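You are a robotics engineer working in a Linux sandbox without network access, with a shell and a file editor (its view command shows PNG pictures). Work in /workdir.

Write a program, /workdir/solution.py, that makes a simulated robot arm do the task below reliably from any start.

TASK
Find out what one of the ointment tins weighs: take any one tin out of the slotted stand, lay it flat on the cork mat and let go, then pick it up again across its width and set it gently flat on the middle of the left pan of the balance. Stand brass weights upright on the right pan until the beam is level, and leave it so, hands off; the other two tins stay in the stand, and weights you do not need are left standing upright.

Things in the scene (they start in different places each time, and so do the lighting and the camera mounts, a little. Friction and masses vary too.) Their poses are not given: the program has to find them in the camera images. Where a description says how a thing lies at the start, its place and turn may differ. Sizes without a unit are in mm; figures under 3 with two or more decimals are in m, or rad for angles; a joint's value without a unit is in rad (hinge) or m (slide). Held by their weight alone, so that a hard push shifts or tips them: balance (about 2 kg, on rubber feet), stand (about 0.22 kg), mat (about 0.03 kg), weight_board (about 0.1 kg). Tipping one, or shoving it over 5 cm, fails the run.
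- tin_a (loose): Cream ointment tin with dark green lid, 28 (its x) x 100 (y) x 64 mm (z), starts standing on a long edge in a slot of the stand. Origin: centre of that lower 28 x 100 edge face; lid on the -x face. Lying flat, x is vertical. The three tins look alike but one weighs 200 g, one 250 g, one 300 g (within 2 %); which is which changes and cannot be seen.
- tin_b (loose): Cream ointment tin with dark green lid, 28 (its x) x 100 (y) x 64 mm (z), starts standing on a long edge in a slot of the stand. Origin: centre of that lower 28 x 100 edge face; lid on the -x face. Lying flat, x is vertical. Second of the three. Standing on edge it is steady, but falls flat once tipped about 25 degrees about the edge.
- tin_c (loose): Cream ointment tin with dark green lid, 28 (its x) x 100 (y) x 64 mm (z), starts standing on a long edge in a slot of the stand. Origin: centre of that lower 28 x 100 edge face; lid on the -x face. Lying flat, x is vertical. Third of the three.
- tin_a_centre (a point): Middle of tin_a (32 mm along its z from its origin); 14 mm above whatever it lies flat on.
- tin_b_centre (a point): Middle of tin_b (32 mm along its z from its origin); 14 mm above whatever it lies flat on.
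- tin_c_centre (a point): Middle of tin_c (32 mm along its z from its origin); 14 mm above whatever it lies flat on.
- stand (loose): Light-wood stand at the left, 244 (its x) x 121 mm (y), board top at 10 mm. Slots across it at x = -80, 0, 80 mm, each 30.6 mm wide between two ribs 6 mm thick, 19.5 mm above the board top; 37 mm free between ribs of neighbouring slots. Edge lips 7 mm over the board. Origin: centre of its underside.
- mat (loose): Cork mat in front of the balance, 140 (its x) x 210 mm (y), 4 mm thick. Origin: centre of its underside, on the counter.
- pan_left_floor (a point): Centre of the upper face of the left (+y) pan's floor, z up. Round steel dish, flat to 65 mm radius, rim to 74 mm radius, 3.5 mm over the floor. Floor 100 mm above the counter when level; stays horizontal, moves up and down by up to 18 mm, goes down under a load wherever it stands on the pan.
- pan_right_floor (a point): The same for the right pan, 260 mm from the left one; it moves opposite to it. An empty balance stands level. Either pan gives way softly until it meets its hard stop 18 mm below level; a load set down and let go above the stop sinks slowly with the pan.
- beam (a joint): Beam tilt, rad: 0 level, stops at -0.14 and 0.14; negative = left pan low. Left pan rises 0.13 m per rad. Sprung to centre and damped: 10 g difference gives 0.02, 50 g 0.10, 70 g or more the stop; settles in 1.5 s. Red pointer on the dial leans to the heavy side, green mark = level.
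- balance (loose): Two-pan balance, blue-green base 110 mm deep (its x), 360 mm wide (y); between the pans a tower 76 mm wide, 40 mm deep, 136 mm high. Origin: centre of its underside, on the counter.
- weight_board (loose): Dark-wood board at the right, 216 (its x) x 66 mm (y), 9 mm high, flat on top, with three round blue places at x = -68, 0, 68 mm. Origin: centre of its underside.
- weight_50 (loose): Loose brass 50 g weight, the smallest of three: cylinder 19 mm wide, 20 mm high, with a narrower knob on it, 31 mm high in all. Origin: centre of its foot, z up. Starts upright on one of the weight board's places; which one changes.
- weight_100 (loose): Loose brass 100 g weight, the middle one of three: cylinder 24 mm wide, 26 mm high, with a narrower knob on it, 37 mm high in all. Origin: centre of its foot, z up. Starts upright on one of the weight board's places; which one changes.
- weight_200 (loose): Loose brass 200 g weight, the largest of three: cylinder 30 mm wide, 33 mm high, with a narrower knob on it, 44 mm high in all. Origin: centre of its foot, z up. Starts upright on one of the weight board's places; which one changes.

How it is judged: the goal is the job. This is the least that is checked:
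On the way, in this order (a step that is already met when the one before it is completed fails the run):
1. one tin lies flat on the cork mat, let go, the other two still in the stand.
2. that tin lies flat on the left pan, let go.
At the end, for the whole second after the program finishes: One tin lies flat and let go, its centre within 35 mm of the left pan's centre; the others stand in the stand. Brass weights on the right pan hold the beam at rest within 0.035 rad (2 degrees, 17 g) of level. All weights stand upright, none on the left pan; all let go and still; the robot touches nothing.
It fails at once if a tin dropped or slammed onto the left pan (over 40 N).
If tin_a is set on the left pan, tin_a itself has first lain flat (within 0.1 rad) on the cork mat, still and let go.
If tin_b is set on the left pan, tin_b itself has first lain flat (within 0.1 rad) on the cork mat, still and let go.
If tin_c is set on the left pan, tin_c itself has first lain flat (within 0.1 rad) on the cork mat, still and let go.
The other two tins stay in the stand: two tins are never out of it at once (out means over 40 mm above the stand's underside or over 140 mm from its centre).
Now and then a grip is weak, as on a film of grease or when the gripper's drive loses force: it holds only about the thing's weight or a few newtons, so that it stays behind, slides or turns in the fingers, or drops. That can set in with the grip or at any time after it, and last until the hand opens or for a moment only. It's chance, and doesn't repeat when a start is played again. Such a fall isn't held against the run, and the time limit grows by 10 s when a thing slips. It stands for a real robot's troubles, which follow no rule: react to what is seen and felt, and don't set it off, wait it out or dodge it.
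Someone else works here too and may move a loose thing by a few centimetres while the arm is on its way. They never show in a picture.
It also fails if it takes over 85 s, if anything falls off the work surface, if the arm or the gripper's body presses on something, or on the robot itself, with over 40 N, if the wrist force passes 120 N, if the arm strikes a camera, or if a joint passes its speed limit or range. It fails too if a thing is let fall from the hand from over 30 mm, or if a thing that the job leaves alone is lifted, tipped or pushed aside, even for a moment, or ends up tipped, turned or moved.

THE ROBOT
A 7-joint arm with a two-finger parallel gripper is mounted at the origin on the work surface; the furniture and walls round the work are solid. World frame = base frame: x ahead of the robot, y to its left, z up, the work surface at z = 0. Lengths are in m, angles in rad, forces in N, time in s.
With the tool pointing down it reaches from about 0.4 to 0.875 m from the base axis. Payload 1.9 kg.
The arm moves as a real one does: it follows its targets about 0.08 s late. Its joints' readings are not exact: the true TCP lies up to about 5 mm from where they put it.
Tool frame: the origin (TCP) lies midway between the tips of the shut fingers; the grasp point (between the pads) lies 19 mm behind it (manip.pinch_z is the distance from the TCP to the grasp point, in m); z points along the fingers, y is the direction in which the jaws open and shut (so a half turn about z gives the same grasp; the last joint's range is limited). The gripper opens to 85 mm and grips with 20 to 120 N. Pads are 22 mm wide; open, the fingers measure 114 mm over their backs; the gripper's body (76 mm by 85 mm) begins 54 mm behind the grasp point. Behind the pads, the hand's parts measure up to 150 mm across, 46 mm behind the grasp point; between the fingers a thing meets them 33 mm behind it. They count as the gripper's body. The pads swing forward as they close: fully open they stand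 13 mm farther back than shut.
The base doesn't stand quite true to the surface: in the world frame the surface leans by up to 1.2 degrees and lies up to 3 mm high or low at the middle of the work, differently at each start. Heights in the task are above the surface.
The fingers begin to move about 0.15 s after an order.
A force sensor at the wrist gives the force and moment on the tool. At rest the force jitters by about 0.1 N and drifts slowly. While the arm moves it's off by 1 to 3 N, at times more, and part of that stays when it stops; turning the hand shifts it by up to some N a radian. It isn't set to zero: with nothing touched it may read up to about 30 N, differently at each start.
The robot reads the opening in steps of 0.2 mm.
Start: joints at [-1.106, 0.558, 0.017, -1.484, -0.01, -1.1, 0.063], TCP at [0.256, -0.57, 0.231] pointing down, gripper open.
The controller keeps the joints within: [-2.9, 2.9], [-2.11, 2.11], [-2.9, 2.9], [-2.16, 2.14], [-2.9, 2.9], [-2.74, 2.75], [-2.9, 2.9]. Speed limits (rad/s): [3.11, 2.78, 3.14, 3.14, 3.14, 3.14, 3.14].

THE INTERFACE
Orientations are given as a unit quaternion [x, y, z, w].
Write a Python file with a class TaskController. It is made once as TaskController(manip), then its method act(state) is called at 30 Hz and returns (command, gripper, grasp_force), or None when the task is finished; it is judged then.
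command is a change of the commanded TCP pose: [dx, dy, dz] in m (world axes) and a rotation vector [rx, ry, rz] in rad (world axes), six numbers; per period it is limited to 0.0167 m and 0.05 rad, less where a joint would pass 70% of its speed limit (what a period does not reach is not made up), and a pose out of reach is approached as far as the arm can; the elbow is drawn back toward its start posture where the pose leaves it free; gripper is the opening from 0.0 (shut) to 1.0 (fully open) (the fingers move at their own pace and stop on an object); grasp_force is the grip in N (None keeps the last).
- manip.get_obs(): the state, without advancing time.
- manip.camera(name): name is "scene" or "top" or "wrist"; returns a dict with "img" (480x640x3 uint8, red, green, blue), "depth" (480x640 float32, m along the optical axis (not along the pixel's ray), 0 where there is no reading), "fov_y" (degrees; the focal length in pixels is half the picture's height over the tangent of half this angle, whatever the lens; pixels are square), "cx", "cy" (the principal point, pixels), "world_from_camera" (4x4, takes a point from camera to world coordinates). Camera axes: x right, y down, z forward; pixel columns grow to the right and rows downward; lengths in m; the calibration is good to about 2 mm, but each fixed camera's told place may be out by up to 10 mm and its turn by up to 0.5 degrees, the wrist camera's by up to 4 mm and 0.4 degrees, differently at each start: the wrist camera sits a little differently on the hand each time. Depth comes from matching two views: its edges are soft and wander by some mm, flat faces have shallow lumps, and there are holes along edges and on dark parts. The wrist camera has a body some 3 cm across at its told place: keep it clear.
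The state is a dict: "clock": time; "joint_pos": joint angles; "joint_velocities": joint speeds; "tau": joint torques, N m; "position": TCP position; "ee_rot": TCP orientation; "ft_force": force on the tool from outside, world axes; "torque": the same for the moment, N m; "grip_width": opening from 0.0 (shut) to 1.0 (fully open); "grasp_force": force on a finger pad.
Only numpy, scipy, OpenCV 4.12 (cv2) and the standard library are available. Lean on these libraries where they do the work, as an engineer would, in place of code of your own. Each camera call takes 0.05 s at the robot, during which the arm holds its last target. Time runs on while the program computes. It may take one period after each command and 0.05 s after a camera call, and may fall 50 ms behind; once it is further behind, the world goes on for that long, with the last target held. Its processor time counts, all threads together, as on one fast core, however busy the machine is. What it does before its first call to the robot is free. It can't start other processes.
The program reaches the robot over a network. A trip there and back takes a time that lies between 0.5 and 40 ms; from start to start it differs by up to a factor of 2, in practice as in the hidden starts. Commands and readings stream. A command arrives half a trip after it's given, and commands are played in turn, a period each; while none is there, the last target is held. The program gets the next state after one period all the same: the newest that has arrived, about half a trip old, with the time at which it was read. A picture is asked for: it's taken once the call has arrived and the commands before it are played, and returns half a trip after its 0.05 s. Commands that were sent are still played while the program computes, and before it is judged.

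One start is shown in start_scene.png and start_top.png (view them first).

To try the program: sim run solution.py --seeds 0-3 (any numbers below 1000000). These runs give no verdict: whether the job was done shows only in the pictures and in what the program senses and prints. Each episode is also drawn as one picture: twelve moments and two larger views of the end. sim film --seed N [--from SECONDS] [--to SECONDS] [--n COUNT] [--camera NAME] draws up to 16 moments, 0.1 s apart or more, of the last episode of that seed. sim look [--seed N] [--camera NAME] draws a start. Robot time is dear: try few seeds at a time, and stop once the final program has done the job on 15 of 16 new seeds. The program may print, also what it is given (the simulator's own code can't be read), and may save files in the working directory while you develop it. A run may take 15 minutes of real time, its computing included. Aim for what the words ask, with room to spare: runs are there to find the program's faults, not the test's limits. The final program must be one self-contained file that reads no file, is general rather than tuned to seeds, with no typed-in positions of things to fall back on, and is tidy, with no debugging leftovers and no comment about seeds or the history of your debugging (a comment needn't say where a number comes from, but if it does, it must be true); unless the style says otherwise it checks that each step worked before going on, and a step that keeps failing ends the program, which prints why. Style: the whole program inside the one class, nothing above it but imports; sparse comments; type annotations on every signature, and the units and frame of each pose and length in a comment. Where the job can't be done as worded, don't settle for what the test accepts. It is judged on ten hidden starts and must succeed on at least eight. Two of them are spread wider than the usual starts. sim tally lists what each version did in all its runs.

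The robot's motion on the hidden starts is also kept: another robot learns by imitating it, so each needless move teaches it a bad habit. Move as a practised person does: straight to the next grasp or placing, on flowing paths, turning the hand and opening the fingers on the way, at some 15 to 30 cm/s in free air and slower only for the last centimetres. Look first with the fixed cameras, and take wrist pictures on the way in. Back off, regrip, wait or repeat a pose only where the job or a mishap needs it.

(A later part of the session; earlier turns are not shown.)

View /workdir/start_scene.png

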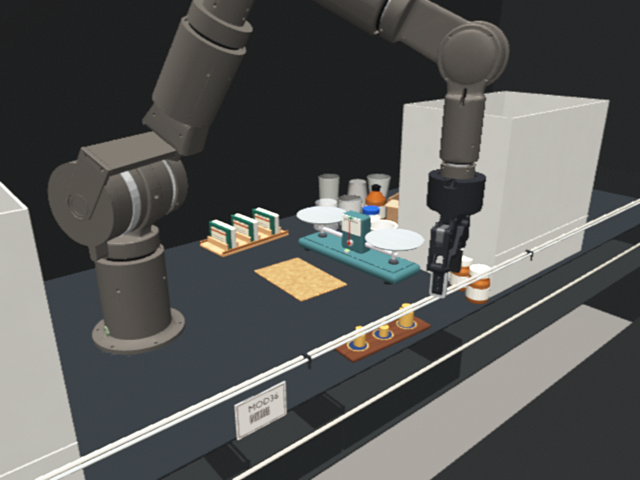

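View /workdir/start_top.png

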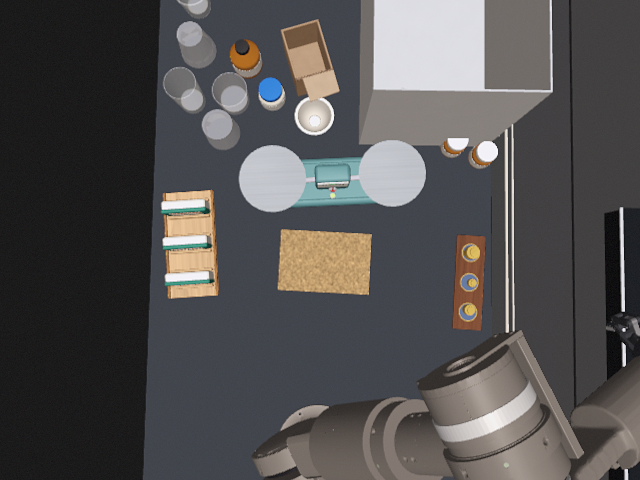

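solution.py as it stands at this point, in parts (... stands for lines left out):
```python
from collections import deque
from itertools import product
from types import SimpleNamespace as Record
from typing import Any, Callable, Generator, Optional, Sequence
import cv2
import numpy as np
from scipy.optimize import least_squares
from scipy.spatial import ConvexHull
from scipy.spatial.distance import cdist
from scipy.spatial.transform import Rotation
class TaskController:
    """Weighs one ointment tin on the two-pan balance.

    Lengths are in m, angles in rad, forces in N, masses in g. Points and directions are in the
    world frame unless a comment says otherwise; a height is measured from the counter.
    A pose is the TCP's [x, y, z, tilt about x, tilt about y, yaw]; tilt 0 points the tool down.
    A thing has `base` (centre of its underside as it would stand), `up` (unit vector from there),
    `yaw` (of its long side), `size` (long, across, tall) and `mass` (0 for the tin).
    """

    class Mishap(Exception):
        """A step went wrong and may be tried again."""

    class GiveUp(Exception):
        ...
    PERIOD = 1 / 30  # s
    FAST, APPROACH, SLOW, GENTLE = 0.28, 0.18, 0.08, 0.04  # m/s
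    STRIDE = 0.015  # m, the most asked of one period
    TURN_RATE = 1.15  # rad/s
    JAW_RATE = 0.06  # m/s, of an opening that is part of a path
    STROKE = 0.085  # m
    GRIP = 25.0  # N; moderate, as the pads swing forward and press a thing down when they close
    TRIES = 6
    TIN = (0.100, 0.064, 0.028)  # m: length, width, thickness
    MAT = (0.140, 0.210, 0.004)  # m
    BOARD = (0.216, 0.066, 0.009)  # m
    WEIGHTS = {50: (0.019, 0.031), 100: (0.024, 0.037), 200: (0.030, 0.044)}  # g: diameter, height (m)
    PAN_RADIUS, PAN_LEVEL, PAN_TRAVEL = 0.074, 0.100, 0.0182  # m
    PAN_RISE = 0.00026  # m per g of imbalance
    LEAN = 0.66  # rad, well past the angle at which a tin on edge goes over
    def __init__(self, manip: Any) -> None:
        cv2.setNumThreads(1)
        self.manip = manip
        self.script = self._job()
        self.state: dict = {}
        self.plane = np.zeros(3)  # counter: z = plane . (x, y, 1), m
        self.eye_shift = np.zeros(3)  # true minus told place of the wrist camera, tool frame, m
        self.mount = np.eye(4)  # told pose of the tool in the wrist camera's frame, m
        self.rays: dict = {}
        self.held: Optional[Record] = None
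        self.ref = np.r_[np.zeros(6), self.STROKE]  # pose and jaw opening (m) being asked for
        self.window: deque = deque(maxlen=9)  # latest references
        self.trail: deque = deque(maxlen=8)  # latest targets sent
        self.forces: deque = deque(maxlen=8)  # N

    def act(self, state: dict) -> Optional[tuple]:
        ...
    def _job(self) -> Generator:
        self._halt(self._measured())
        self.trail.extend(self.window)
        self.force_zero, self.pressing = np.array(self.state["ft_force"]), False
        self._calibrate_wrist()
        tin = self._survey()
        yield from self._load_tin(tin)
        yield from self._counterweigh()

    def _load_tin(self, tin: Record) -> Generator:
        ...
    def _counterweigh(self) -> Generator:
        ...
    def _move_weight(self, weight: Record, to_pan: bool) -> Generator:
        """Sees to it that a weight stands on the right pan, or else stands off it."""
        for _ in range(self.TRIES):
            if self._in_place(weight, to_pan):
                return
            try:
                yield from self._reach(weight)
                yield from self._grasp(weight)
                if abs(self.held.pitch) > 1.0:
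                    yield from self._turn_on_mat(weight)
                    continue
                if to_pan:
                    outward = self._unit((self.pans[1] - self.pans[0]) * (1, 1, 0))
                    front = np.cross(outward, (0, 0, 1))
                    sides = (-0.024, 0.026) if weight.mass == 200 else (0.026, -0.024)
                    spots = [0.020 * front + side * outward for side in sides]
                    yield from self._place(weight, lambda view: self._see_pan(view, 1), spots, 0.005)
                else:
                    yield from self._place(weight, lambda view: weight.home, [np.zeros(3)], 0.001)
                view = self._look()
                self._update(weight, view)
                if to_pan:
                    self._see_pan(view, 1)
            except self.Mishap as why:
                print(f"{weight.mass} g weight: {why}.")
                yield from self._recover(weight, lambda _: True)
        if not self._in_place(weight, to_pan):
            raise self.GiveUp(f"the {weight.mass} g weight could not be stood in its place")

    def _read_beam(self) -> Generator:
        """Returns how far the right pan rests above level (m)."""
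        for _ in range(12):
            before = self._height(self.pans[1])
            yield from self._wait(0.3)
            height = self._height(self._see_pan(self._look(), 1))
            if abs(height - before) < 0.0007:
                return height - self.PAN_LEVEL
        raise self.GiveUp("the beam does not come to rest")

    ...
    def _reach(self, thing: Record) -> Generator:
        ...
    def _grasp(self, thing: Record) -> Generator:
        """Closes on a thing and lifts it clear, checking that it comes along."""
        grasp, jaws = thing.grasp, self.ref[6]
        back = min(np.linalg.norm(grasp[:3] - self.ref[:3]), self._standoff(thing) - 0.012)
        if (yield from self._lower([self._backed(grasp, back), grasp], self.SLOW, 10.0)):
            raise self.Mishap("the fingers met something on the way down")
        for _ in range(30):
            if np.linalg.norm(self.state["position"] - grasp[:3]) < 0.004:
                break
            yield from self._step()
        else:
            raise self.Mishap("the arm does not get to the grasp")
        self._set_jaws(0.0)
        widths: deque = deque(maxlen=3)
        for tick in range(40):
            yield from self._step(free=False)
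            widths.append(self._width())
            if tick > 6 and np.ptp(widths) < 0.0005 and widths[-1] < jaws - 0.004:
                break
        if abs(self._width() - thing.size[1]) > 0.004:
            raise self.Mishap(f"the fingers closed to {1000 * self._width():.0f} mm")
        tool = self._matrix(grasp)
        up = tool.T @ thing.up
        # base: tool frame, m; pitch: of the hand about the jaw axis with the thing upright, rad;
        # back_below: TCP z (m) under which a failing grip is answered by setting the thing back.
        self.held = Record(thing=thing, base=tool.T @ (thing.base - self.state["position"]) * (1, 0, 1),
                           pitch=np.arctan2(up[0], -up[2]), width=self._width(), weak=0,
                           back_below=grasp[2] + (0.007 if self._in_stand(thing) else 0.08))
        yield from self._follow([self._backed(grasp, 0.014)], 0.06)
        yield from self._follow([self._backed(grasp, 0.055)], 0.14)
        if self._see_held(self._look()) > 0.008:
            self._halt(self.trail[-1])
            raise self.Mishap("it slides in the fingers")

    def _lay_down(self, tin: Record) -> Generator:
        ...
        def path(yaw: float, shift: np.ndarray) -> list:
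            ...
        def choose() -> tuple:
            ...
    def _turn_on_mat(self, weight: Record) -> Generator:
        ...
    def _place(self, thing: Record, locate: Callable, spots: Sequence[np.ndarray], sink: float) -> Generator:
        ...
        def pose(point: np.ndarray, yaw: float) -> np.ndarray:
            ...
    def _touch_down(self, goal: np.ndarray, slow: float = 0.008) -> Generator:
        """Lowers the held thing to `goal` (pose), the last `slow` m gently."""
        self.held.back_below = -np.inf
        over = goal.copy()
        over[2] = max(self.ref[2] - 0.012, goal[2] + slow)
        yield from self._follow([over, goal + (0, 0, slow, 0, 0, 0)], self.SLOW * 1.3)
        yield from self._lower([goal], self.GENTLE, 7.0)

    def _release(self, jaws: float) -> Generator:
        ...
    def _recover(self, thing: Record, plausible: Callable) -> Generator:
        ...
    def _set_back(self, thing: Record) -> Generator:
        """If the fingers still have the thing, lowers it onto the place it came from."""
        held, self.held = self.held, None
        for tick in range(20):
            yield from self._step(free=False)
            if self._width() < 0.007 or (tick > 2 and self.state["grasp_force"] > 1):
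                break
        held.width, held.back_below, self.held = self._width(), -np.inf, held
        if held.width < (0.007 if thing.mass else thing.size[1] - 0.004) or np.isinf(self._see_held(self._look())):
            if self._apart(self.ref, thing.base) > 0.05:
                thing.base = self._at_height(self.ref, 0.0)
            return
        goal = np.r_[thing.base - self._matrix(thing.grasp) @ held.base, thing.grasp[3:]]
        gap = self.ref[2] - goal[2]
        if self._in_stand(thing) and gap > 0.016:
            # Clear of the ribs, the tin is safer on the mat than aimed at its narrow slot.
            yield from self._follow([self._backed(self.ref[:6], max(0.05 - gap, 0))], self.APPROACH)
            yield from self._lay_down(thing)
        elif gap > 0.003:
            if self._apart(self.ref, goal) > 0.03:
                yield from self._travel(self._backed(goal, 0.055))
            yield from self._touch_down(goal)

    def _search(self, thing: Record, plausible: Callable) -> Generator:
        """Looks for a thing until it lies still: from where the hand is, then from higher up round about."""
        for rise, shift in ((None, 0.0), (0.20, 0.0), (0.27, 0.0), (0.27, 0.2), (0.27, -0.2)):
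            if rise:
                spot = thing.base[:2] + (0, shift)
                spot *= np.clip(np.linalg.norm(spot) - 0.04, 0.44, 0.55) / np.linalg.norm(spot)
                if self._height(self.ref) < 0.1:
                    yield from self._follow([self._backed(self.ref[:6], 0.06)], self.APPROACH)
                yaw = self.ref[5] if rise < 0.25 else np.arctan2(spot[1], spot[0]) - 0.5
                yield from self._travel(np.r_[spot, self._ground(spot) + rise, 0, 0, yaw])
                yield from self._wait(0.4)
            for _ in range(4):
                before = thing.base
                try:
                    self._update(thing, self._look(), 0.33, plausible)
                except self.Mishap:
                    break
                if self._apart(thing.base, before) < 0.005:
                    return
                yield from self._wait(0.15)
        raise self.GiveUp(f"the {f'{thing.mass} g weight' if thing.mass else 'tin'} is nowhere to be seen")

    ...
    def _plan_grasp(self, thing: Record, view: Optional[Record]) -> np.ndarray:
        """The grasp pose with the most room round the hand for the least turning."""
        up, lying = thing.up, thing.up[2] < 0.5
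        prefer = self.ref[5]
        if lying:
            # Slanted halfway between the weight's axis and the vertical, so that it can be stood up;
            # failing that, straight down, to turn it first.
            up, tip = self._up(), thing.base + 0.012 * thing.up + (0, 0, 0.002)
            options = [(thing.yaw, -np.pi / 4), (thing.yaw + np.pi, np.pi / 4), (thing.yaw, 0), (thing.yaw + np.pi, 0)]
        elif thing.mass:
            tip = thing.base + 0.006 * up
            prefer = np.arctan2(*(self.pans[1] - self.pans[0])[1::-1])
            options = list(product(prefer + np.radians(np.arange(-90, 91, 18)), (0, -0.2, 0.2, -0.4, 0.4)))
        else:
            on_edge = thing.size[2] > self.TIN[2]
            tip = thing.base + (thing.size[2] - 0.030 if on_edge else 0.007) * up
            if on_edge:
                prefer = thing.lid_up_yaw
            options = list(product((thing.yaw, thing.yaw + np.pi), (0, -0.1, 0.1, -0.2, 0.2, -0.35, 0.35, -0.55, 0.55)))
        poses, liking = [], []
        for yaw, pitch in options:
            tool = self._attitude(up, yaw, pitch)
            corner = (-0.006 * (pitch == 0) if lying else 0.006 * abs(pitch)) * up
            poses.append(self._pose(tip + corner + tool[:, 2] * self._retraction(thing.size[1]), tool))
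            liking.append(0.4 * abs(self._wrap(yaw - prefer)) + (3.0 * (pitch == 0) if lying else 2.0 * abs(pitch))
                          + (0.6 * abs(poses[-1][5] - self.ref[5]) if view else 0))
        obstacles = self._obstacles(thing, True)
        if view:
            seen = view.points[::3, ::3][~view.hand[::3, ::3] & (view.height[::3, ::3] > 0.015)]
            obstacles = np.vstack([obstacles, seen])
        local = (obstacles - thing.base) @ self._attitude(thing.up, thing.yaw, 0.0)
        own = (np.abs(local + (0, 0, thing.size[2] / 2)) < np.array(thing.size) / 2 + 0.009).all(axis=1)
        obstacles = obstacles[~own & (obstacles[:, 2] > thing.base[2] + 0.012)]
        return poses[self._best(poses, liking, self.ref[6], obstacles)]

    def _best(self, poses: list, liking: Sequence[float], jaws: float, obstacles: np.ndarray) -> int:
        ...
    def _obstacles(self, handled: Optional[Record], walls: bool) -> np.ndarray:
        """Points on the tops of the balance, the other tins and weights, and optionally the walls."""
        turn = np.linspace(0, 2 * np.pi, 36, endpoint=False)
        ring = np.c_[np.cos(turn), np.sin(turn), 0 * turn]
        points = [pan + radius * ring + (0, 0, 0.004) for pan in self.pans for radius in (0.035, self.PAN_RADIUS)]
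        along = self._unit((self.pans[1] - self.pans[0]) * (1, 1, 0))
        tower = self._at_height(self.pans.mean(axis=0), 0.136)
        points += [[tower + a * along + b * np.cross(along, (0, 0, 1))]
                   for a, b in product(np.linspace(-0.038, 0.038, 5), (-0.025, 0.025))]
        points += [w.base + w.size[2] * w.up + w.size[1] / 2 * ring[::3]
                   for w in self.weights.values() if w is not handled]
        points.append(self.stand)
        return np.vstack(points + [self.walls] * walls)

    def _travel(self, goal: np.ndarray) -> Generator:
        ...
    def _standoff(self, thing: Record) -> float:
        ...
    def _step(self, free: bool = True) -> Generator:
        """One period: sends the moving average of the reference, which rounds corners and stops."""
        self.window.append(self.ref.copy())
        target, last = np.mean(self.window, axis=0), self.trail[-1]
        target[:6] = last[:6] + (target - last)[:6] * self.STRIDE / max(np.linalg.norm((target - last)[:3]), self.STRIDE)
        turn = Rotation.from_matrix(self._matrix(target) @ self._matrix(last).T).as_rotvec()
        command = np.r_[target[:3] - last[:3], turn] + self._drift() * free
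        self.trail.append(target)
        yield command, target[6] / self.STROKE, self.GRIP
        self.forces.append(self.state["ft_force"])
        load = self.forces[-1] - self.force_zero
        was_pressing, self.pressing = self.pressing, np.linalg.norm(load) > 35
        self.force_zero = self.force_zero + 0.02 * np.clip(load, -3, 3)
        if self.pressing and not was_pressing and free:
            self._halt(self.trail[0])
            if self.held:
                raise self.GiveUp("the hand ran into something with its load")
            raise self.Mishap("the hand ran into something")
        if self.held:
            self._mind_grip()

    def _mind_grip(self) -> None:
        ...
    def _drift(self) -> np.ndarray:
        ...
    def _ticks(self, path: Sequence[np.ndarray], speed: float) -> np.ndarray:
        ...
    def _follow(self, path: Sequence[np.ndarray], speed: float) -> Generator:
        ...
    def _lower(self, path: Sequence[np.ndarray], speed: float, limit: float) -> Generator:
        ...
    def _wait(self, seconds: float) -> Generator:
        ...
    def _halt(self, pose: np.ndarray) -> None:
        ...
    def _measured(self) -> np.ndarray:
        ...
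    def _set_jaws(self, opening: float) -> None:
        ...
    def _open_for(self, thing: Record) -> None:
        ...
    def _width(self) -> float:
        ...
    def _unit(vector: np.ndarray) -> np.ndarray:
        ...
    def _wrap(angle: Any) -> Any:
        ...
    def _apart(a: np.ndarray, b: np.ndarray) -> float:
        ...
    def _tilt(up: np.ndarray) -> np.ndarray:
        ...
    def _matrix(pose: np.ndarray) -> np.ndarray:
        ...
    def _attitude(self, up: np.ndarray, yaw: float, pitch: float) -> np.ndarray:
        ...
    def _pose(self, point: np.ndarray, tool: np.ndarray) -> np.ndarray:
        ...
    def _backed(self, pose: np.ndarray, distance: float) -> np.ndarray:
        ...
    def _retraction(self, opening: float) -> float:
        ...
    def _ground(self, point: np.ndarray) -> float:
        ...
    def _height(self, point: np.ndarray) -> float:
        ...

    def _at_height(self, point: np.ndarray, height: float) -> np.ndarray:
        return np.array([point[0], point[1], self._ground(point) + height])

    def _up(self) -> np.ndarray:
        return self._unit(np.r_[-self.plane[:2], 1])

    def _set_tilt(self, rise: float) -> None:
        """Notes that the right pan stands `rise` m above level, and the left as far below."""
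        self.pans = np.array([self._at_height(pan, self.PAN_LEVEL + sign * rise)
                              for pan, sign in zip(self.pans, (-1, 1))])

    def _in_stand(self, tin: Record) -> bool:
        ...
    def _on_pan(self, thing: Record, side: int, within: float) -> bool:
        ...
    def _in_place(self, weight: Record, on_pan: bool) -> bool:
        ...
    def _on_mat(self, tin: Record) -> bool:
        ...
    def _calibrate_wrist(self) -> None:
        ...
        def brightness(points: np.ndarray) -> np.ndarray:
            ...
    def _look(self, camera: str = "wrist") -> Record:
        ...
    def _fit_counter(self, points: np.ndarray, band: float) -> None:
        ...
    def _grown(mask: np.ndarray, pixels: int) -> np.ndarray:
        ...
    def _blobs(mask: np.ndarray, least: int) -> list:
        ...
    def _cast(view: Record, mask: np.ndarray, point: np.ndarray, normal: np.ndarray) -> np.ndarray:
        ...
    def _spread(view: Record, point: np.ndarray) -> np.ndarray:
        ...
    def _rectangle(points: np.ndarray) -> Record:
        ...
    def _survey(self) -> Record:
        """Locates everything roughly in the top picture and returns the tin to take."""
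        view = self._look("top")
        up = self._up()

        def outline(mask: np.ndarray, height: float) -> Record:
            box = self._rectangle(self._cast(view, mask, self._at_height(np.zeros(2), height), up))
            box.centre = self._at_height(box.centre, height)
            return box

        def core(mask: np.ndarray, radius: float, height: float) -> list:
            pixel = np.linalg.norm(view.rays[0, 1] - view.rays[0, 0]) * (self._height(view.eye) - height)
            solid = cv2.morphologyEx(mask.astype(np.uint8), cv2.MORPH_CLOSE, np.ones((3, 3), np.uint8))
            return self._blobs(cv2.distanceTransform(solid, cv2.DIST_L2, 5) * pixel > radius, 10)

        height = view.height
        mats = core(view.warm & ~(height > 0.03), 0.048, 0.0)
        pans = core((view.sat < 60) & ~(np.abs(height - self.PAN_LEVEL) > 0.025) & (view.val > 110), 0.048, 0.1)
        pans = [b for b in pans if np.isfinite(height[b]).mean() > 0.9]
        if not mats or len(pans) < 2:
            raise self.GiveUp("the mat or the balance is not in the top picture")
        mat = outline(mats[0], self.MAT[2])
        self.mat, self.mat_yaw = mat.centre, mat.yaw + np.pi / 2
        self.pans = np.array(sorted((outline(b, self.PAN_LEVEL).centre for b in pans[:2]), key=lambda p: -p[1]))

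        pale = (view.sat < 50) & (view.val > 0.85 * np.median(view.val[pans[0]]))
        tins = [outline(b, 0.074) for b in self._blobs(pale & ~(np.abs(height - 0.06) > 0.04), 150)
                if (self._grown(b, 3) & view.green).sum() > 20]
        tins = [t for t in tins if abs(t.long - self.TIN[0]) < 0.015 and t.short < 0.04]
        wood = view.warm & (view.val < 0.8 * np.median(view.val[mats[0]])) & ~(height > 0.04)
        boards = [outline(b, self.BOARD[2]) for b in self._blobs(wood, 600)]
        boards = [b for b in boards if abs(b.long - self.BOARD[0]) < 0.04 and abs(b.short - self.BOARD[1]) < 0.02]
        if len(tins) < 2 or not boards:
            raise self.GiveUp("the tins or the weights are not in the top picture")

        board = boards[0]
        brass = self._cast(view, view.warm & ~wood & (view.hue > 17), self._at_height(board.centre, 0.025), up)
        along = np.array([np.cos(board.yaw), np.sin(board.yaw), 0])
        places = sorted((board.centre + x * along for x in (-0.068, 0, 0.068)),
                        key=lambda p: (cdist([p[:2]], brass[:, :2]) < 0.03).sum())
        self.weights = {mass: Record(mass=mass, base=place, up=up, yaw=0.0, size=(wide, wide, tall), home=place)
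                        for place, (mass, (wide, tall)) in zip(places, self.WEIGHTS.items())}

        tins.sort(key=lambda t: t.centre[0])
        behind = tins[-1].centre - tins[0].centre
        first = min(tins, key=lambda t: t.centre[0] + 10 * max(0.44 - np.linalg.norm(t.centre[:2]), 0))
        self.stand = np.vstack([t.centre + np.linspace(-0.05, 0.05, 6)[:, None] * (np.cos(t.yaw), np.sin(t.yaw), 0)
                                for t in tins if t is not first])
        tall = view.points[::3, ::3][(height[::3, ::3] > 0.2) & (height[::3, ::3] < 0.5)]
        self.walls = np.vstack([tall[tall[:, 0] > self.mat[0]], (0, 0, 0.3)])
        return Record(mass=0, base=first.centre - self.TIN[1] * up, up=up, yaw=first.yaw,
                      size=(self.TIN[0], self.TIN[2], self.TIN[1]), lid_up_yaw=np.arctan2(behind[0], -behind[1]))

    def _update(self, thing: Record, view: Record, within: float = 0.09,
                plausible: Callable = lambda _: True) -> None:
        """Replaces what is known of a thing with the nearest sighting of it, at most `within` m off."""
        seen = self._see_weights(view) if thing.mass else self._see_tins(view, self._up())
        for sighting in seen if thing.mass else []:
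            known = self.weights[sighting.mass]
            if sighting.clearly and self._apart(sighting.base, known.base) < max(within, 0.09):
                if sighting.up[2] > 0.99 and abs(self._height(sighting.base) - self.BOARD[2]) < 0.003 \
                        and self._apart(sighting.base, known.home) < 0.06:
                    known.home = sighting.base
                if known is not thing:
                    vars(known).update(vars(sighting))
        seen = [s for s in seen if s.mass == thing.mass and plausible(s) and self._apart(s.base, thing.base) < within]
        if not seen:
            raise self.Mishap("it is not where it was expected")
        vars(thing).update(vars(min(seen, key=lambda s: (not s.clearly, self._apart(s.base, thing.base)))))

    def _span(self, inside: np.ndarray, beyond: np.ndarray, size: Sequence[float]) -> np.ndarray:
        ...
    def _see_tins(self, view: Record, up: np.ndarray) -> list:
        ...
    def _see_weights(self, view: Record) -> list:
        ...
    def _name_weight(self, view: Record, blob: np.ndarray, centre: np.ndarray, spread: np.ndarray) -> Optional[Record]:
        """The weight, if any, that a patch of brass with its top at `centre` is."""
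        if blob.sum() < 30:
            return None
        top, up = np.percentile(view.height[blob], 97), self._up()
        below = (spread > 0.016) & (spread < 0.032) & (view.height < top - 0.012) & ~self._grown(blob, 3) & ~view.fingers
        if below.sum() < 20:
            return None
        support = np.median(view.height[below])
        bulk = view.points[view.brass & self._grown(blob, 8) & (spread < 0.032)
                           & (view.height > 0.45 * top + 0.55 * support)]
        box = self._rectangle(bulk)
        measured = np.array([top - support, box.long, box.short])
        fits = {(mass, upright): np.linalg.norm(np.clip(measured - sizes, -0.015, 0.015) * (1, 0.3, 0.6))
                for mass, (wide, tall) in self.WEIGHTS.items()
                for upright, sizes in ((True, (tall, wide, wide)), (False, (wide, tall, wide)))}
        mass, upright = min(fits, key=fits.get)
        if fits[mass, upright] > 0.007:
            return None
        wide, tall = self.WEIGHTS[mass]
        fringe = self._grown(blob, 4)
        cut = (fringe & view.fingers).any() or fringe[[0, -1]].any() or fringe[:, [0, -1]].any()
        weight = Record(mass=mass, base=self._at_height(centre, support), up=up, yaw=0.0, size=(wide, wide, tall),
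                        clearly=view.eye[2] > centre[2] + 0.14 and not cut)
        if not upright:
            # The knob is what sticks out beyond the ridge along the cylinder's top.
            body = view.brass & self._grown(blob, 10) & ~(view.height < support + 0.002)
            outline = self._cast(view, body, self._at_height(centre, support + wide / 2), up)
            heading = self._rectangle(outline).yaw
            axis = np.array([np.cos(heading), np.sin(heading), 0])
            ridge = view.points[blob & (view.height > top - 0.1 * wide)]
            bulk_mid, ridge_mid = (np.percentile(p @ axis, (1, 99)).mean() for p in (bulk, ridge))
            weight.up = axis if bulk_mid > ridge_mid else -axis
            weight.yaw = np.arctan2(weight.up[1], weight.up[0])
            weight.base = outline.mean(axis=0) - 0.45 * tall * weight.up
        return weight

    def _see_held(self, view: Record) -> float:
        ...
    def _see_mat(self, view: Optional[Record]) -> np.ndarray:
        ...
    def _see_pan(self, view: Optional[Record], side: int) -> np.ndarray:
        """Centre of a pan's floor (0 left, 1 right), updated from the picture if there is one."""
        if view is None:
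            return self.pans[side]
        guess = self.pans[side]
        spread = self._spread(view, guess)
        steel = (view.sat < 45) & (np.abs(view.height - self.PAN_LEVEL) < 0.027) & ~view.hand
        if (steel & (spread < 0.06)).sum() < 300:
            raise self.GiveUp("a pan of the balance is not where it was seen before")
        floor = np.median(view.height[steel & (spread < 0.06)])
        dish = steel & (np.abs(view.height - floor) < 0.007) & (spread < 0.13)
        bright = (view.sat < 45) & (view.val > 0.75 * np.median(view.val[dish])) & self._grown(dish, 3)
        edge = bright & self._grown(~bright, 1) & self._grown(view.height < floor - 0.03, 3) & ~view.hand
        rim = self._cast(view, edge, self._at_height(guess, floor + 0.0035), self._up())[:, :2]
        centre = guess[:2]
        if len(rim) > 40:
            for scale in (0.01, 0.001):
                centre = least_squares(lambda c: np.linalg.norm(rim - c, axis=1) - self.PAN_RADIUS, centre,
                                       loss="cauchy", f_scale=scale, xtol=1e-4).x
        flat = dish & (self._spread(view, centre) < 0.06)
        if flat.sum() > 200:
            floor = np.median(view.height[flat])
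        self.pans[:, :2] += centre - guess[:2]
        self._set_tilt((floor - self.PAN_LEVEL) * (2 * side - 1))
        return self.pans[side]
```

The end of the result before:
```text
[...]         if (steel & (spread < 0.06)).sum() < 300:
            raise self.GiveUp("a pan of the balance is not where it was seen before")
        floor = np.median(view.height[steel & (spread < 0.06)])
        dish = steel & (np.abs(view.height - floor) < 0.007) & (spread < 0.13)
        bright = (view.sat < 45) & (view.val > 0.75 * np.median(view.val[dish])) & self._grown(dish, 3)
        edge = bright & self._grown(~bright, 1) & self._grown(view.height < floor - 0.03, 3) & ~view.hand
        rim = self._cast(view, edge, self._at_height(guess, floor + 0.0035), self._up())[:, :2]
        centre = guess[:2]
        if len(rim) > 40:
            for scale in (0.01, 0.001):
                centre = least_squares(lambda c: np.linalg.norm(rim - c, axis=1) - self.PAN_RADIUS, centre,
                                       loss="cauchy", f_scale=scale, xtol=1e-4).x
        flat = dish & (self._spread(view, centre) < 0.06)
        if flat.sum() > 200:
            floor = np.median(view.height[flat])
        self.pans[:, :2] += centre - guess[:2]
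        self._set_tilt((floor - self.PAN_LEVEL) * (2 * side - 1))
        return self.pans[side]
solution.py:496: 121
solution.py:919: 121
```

```bash
cd /workdir; python3 - <<'E'
exec(open('ed.py').read())
rep(" - 0.004) or np.isinf(self._see_held(self._look())):"," - 0.004):")
rep('''            return
        goal = np.r_[thing.base - self._matrix''','''            return
        self._see_held(self._look())
        goal = np.r_[thing.base - self._matrix''')
rep('''above level (m)."""
        for _ in range(12):''','''above level (m)."""
        if self._apart(self.ref, self.pans[1]) > 0.11 or self._height(self.ref) < 0.15:
            outward, front = self._balance_axes()
            over = self._at_height(self.pans[1] + 0.03 * front, 0.19)
            yield from self._travel(np.r_[over, 0, 0, np.arctan2(outward[1], outward[0])])
        for _ in range(12):''')
rep('''                    outward = self._unit((self.pans[1] - self.pans[0]) * (1, 1, 0))
                    front = np.cross(outward, (0, 0, 1))
                    sides = (-0.024, 0.026) if weight.mass == 200 else (0.026, -0.024)
''','''                    outward, front = self._balance_axes()
                    sides = (-0.024, 0.026) if weight.mass == 200 else (0.026, -0.024)  # m from the pan's middle
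''')
rep('''        along = self._unit((self.pans[1] - self.pans[0]) * (1, 1, 0))
''','''        outward, front = self._balance_axes()
''')
rep("tower + a * along + b * np.cross(along, (0, 0, 1))","tower + a * outward + b * front")
rep("np.arctan2(*(self.pans[1] - self.pans[0])[1::-1])","np.arctan2(*self._balance_axes()[0][1::-1])")
rep('''    def _set_tilt''','''    def _balance_axes(self) -> tuple:
        """Unit vectors from the left pan to the right one, and out of the balance's front."""
        outward = self._unit((self.pans[1] - self.pans[0]) * (1, 1, 0))
        return outward, np.cross(outward, (0, 0, 1))

    def _set_tilt''')
rep("view.sat < 45","view.sat < 55",2)
rep('''        target[:6] = last[:6] + (target - last)[:6] * self.STRIDE / max(np.linalg.norm((target - last)[:3]), self.STRIDE)
''','''        move = (target - last)[:6]
        target[:6] = last[:6] + move * self.STRIDE / max(np.linalg.norm(move[:3]), self.STRIDE)
''')
rep('''        below = (spread > 0.016) & (spread < 0.032) & (view.height < top - 0.012) & ~self._grown(blob, 3) & ~view.fingers
''','''        ring = (spread > 0.016) & (spread < 0.032) & ~self._grown(blob, 3) & ~view.fingers
        below = ring & (view.height < top - 0.012)
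''')
rep('''        self.force_zero, self.pressing = np.array(self.state["ft_force"]), False
''','''        self.force_zero = np.array(self.state["ft_force"])
''')
rep('''        self.forces: deque = deque(maxlen=8)  # N
''','''        self.forces: deque = deque(maxlen=8)  # latest wrist forces, N
        self.force_zero, self.pressing = np.zeros(3), False
        self.mat, self.mat_yaw = np.zeros(3), 0.0  # centre of its upper face, m; direction of its short side, rad
        self.pans = np.zeros((2, 3))  # centres of the left and right floors, m
        self.weights: dict = {}  # things by mass
        self.stand = np.zeros((0, 3))  # points on top of the tins left in the stand, m
        self.walls = np.zeros((0, 3))  # points on whatever is too tall to pass over, m
''')
rep('''        self.walls = np.vstack([tall[tall[:, 0] > self.mat[0]], (0, 0, 0.3)])
''','''        self.walls = np.vstack([tall[tall[:, 0] > self.mat[0]], (0, 0, 0.3)])  # the last is the arm's own column
''')
rep("max(within, 0.09):","within:")
rep("    `yaw` (of its long side), `size` (long, across, tall) and `mass` (0 for the tin).","    `yaw` (of its long side), `size` (long, across, tall), `mass` (0 for the tin) and `grasp` (a pose).")
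rep('''        """Looks for a thing until it lies still: from where the hand is, then from higher up round about."""
''','''        """Looks for a thing until it lies still: from where the hand is, then from higher up round about."""
        # Height of the TCP and its shift along y from where the thing was lost (m).
''')
rep('''        """Lowers the held thing to `goal` (pose), the last''','''        """Lowers the held thing to `goal` (pose), the last''')
save()
E
awk 'length>120{print NR": "length}' solution.py; sed -n '/def _place/,/def _release/p' solution.py; sim run solution.py --seeds 100-107
```

```text
    def _place(self, thing: Record, locate: Callable, spots: Sequence[np.ndarray], sink: float) -> Generator:
        """Stands the held thing on one of `spots` (offsets from the located site, m), `sink` m deep."""
        def pose(point: np.ndarray, yaw: float) -> np.ndarray:
            tool = self._attitude(self._up(), yaw, self.held.pitch)
            return self._pose(point - (0, 0, sink) - tool @ self.held.base, tool)

        site, jaws = locate(None), min(thing.size[1] + 0.018, self.STROKE)
        options = list(product(range(len(spots)), self.ref[5] + np.radians(np.arange(-180, 180, 15))))
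        obstacles = self._obstacles(thing, True)
        obstacles = obstacles[obstacles[:, 2] > site[2] + 0.012]
        poses = [pose(site + spots[k], yaw) for k, yaw in options]
        liking = [0.3 * k + 0.3 * abs(p[5] - self.ref[5]) for (k, _), p in zip(options, poses)]
        k, yaw = options[self._best(poses, liking, jaws, obstacles)]
        yield from self._travel(pose(site + spots[k], yaw) + (0, 0, 0.025 + sink, 0, 0, 0))
        for _ in range(3):
            if self._apart(self.state["position"], self.ref) > 0.04:
                yield from self._wait(0.1)
        view = self._look()
        site = locate(view)
        self._see_held(view)
        goal = pose(site + spots[k], yaw)
        yield from self._touch_down(goal, 0.006 + sink)
        thing.base, thing.up = site + spots[k], self._up()
        if not thing.mass:
            thing.yaw = yaw
        yield from self._release(jaws)
        yield from self._follow([self._backed(goal, 0.075)], self.APPROACH)

    def _touch_down(self, goal: np.ndarray, slow: float = 0.008) -> Generator:
        """Lowers the held thing to `goal` (pose), the last `slow` m gently."""
        self.held.back_below = -np.inf
        over = goal.copy()
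        over[2] = max(self.ref[2] - 0.012, goal[2] + slow)
        yield from self._follow([over, goal + (0, 0, slow, 0, 0, 0)], self.SLOW * 1.3)
        yield from self._lower([goal], self.GENTLE, 7.0)

    def _release(self, jaws: float) -> Generator:
seed 100: ran (31.97 s)
  peaks (forces smoothed over 0.04 s; joint_speed as a share of its limit): {'wrist_N': 13.73, 'joint_speed': 0.46}
  printed:
    The beam is level: the tin weighs 250 g.
seed 101: ran (35.53 s)
  peaks (forces smoothed over 0.04 s; joint_speed as a share of its limit): {'wrist_N': 23.23, 'joint_speed': 0.45}
  printed:
    200 g weight: the grip has gone weak.
    50 g weight: the grip has gone weak.
    The beam is level: the tin weighs 250 g.
seed 102: ran (34.62 s)
  peaks (forces smoothed over 0.04 s; joint_speed as a share of its limit): {'wrist_N': 12.6, 'joint_speed': 0.47}; upsets: ['balance was moved 26 mm at 7.7 s']
  printed:
    The beam is level: the tin weighs 250 g.
seed 103: ran (30.88 s)
  peaks (forces smoothed over 0.04 s; joint_speed as a share of its limit): {'wrist_N': 22.56, 'joint_speed': 0.45}; upsets: ['balance was moved 18 mm at 7.1 s']
  printed:
    The beam is level: the tin weighs 300 g.
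seed 104: ran (24.54 s)
  peaks (forces smoothed over 0.04 s; joint_speed as a share of its limit): {'wrist_N': 19.83, 'joint_speed': 0.45}
  printed:
    The beam is level: the tin weighs 200 g.
seed 105: ran (24.77 s)
  peaks (forces smoothed over 0.04 s; joint_speed as a share of its limit): {'wrist_N': 28.72, 'joint_speed': 0.43}; upsets: ['balance was moved 29 mm at 7.9 s']
  printed:
    The beam is level: the tin weighs 200 g.
seed 106: ran (32.03 s)
  peaks (forces smoothed over 0.04 s; joint_speed as a share of its limit): {'wrist_N': 31.29, 'joint_speed': 0.44}
  printed:
    The beam is level: the tin weighs 250 g.
seed 107: ran (26.87 s)
  peaks (forces smoothed over 0.04 s; joint_speed as a share of its limit): {'wrist_N': 24.78, 'joint_speed': 0.48}
  printed:
    200 g weight: the grip has gone weak.
    The beam is level: the tin weighs 200 g.
seed 100 drawn, picture: /workdir/pics/film_75_100.png
seed 101 drawn, picture: /workdir/pics/film_75_101.png
seed 102 drawn, picture: /workdir/pics/film_75_102.png
seed 103 drawn, picture: /workdir/pics/film_75_103.png
seed 104 drawn, picture: /workdir/pics/film_75_104.png
seed 105 drawn, picture: /workdir/pics/film_75_105.png
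seed 106 drawn, picture: /workdir/pics/film_75_106.png
seed 107 drawn, picture: /workdir/pics/film_75_107.png
8 run
```

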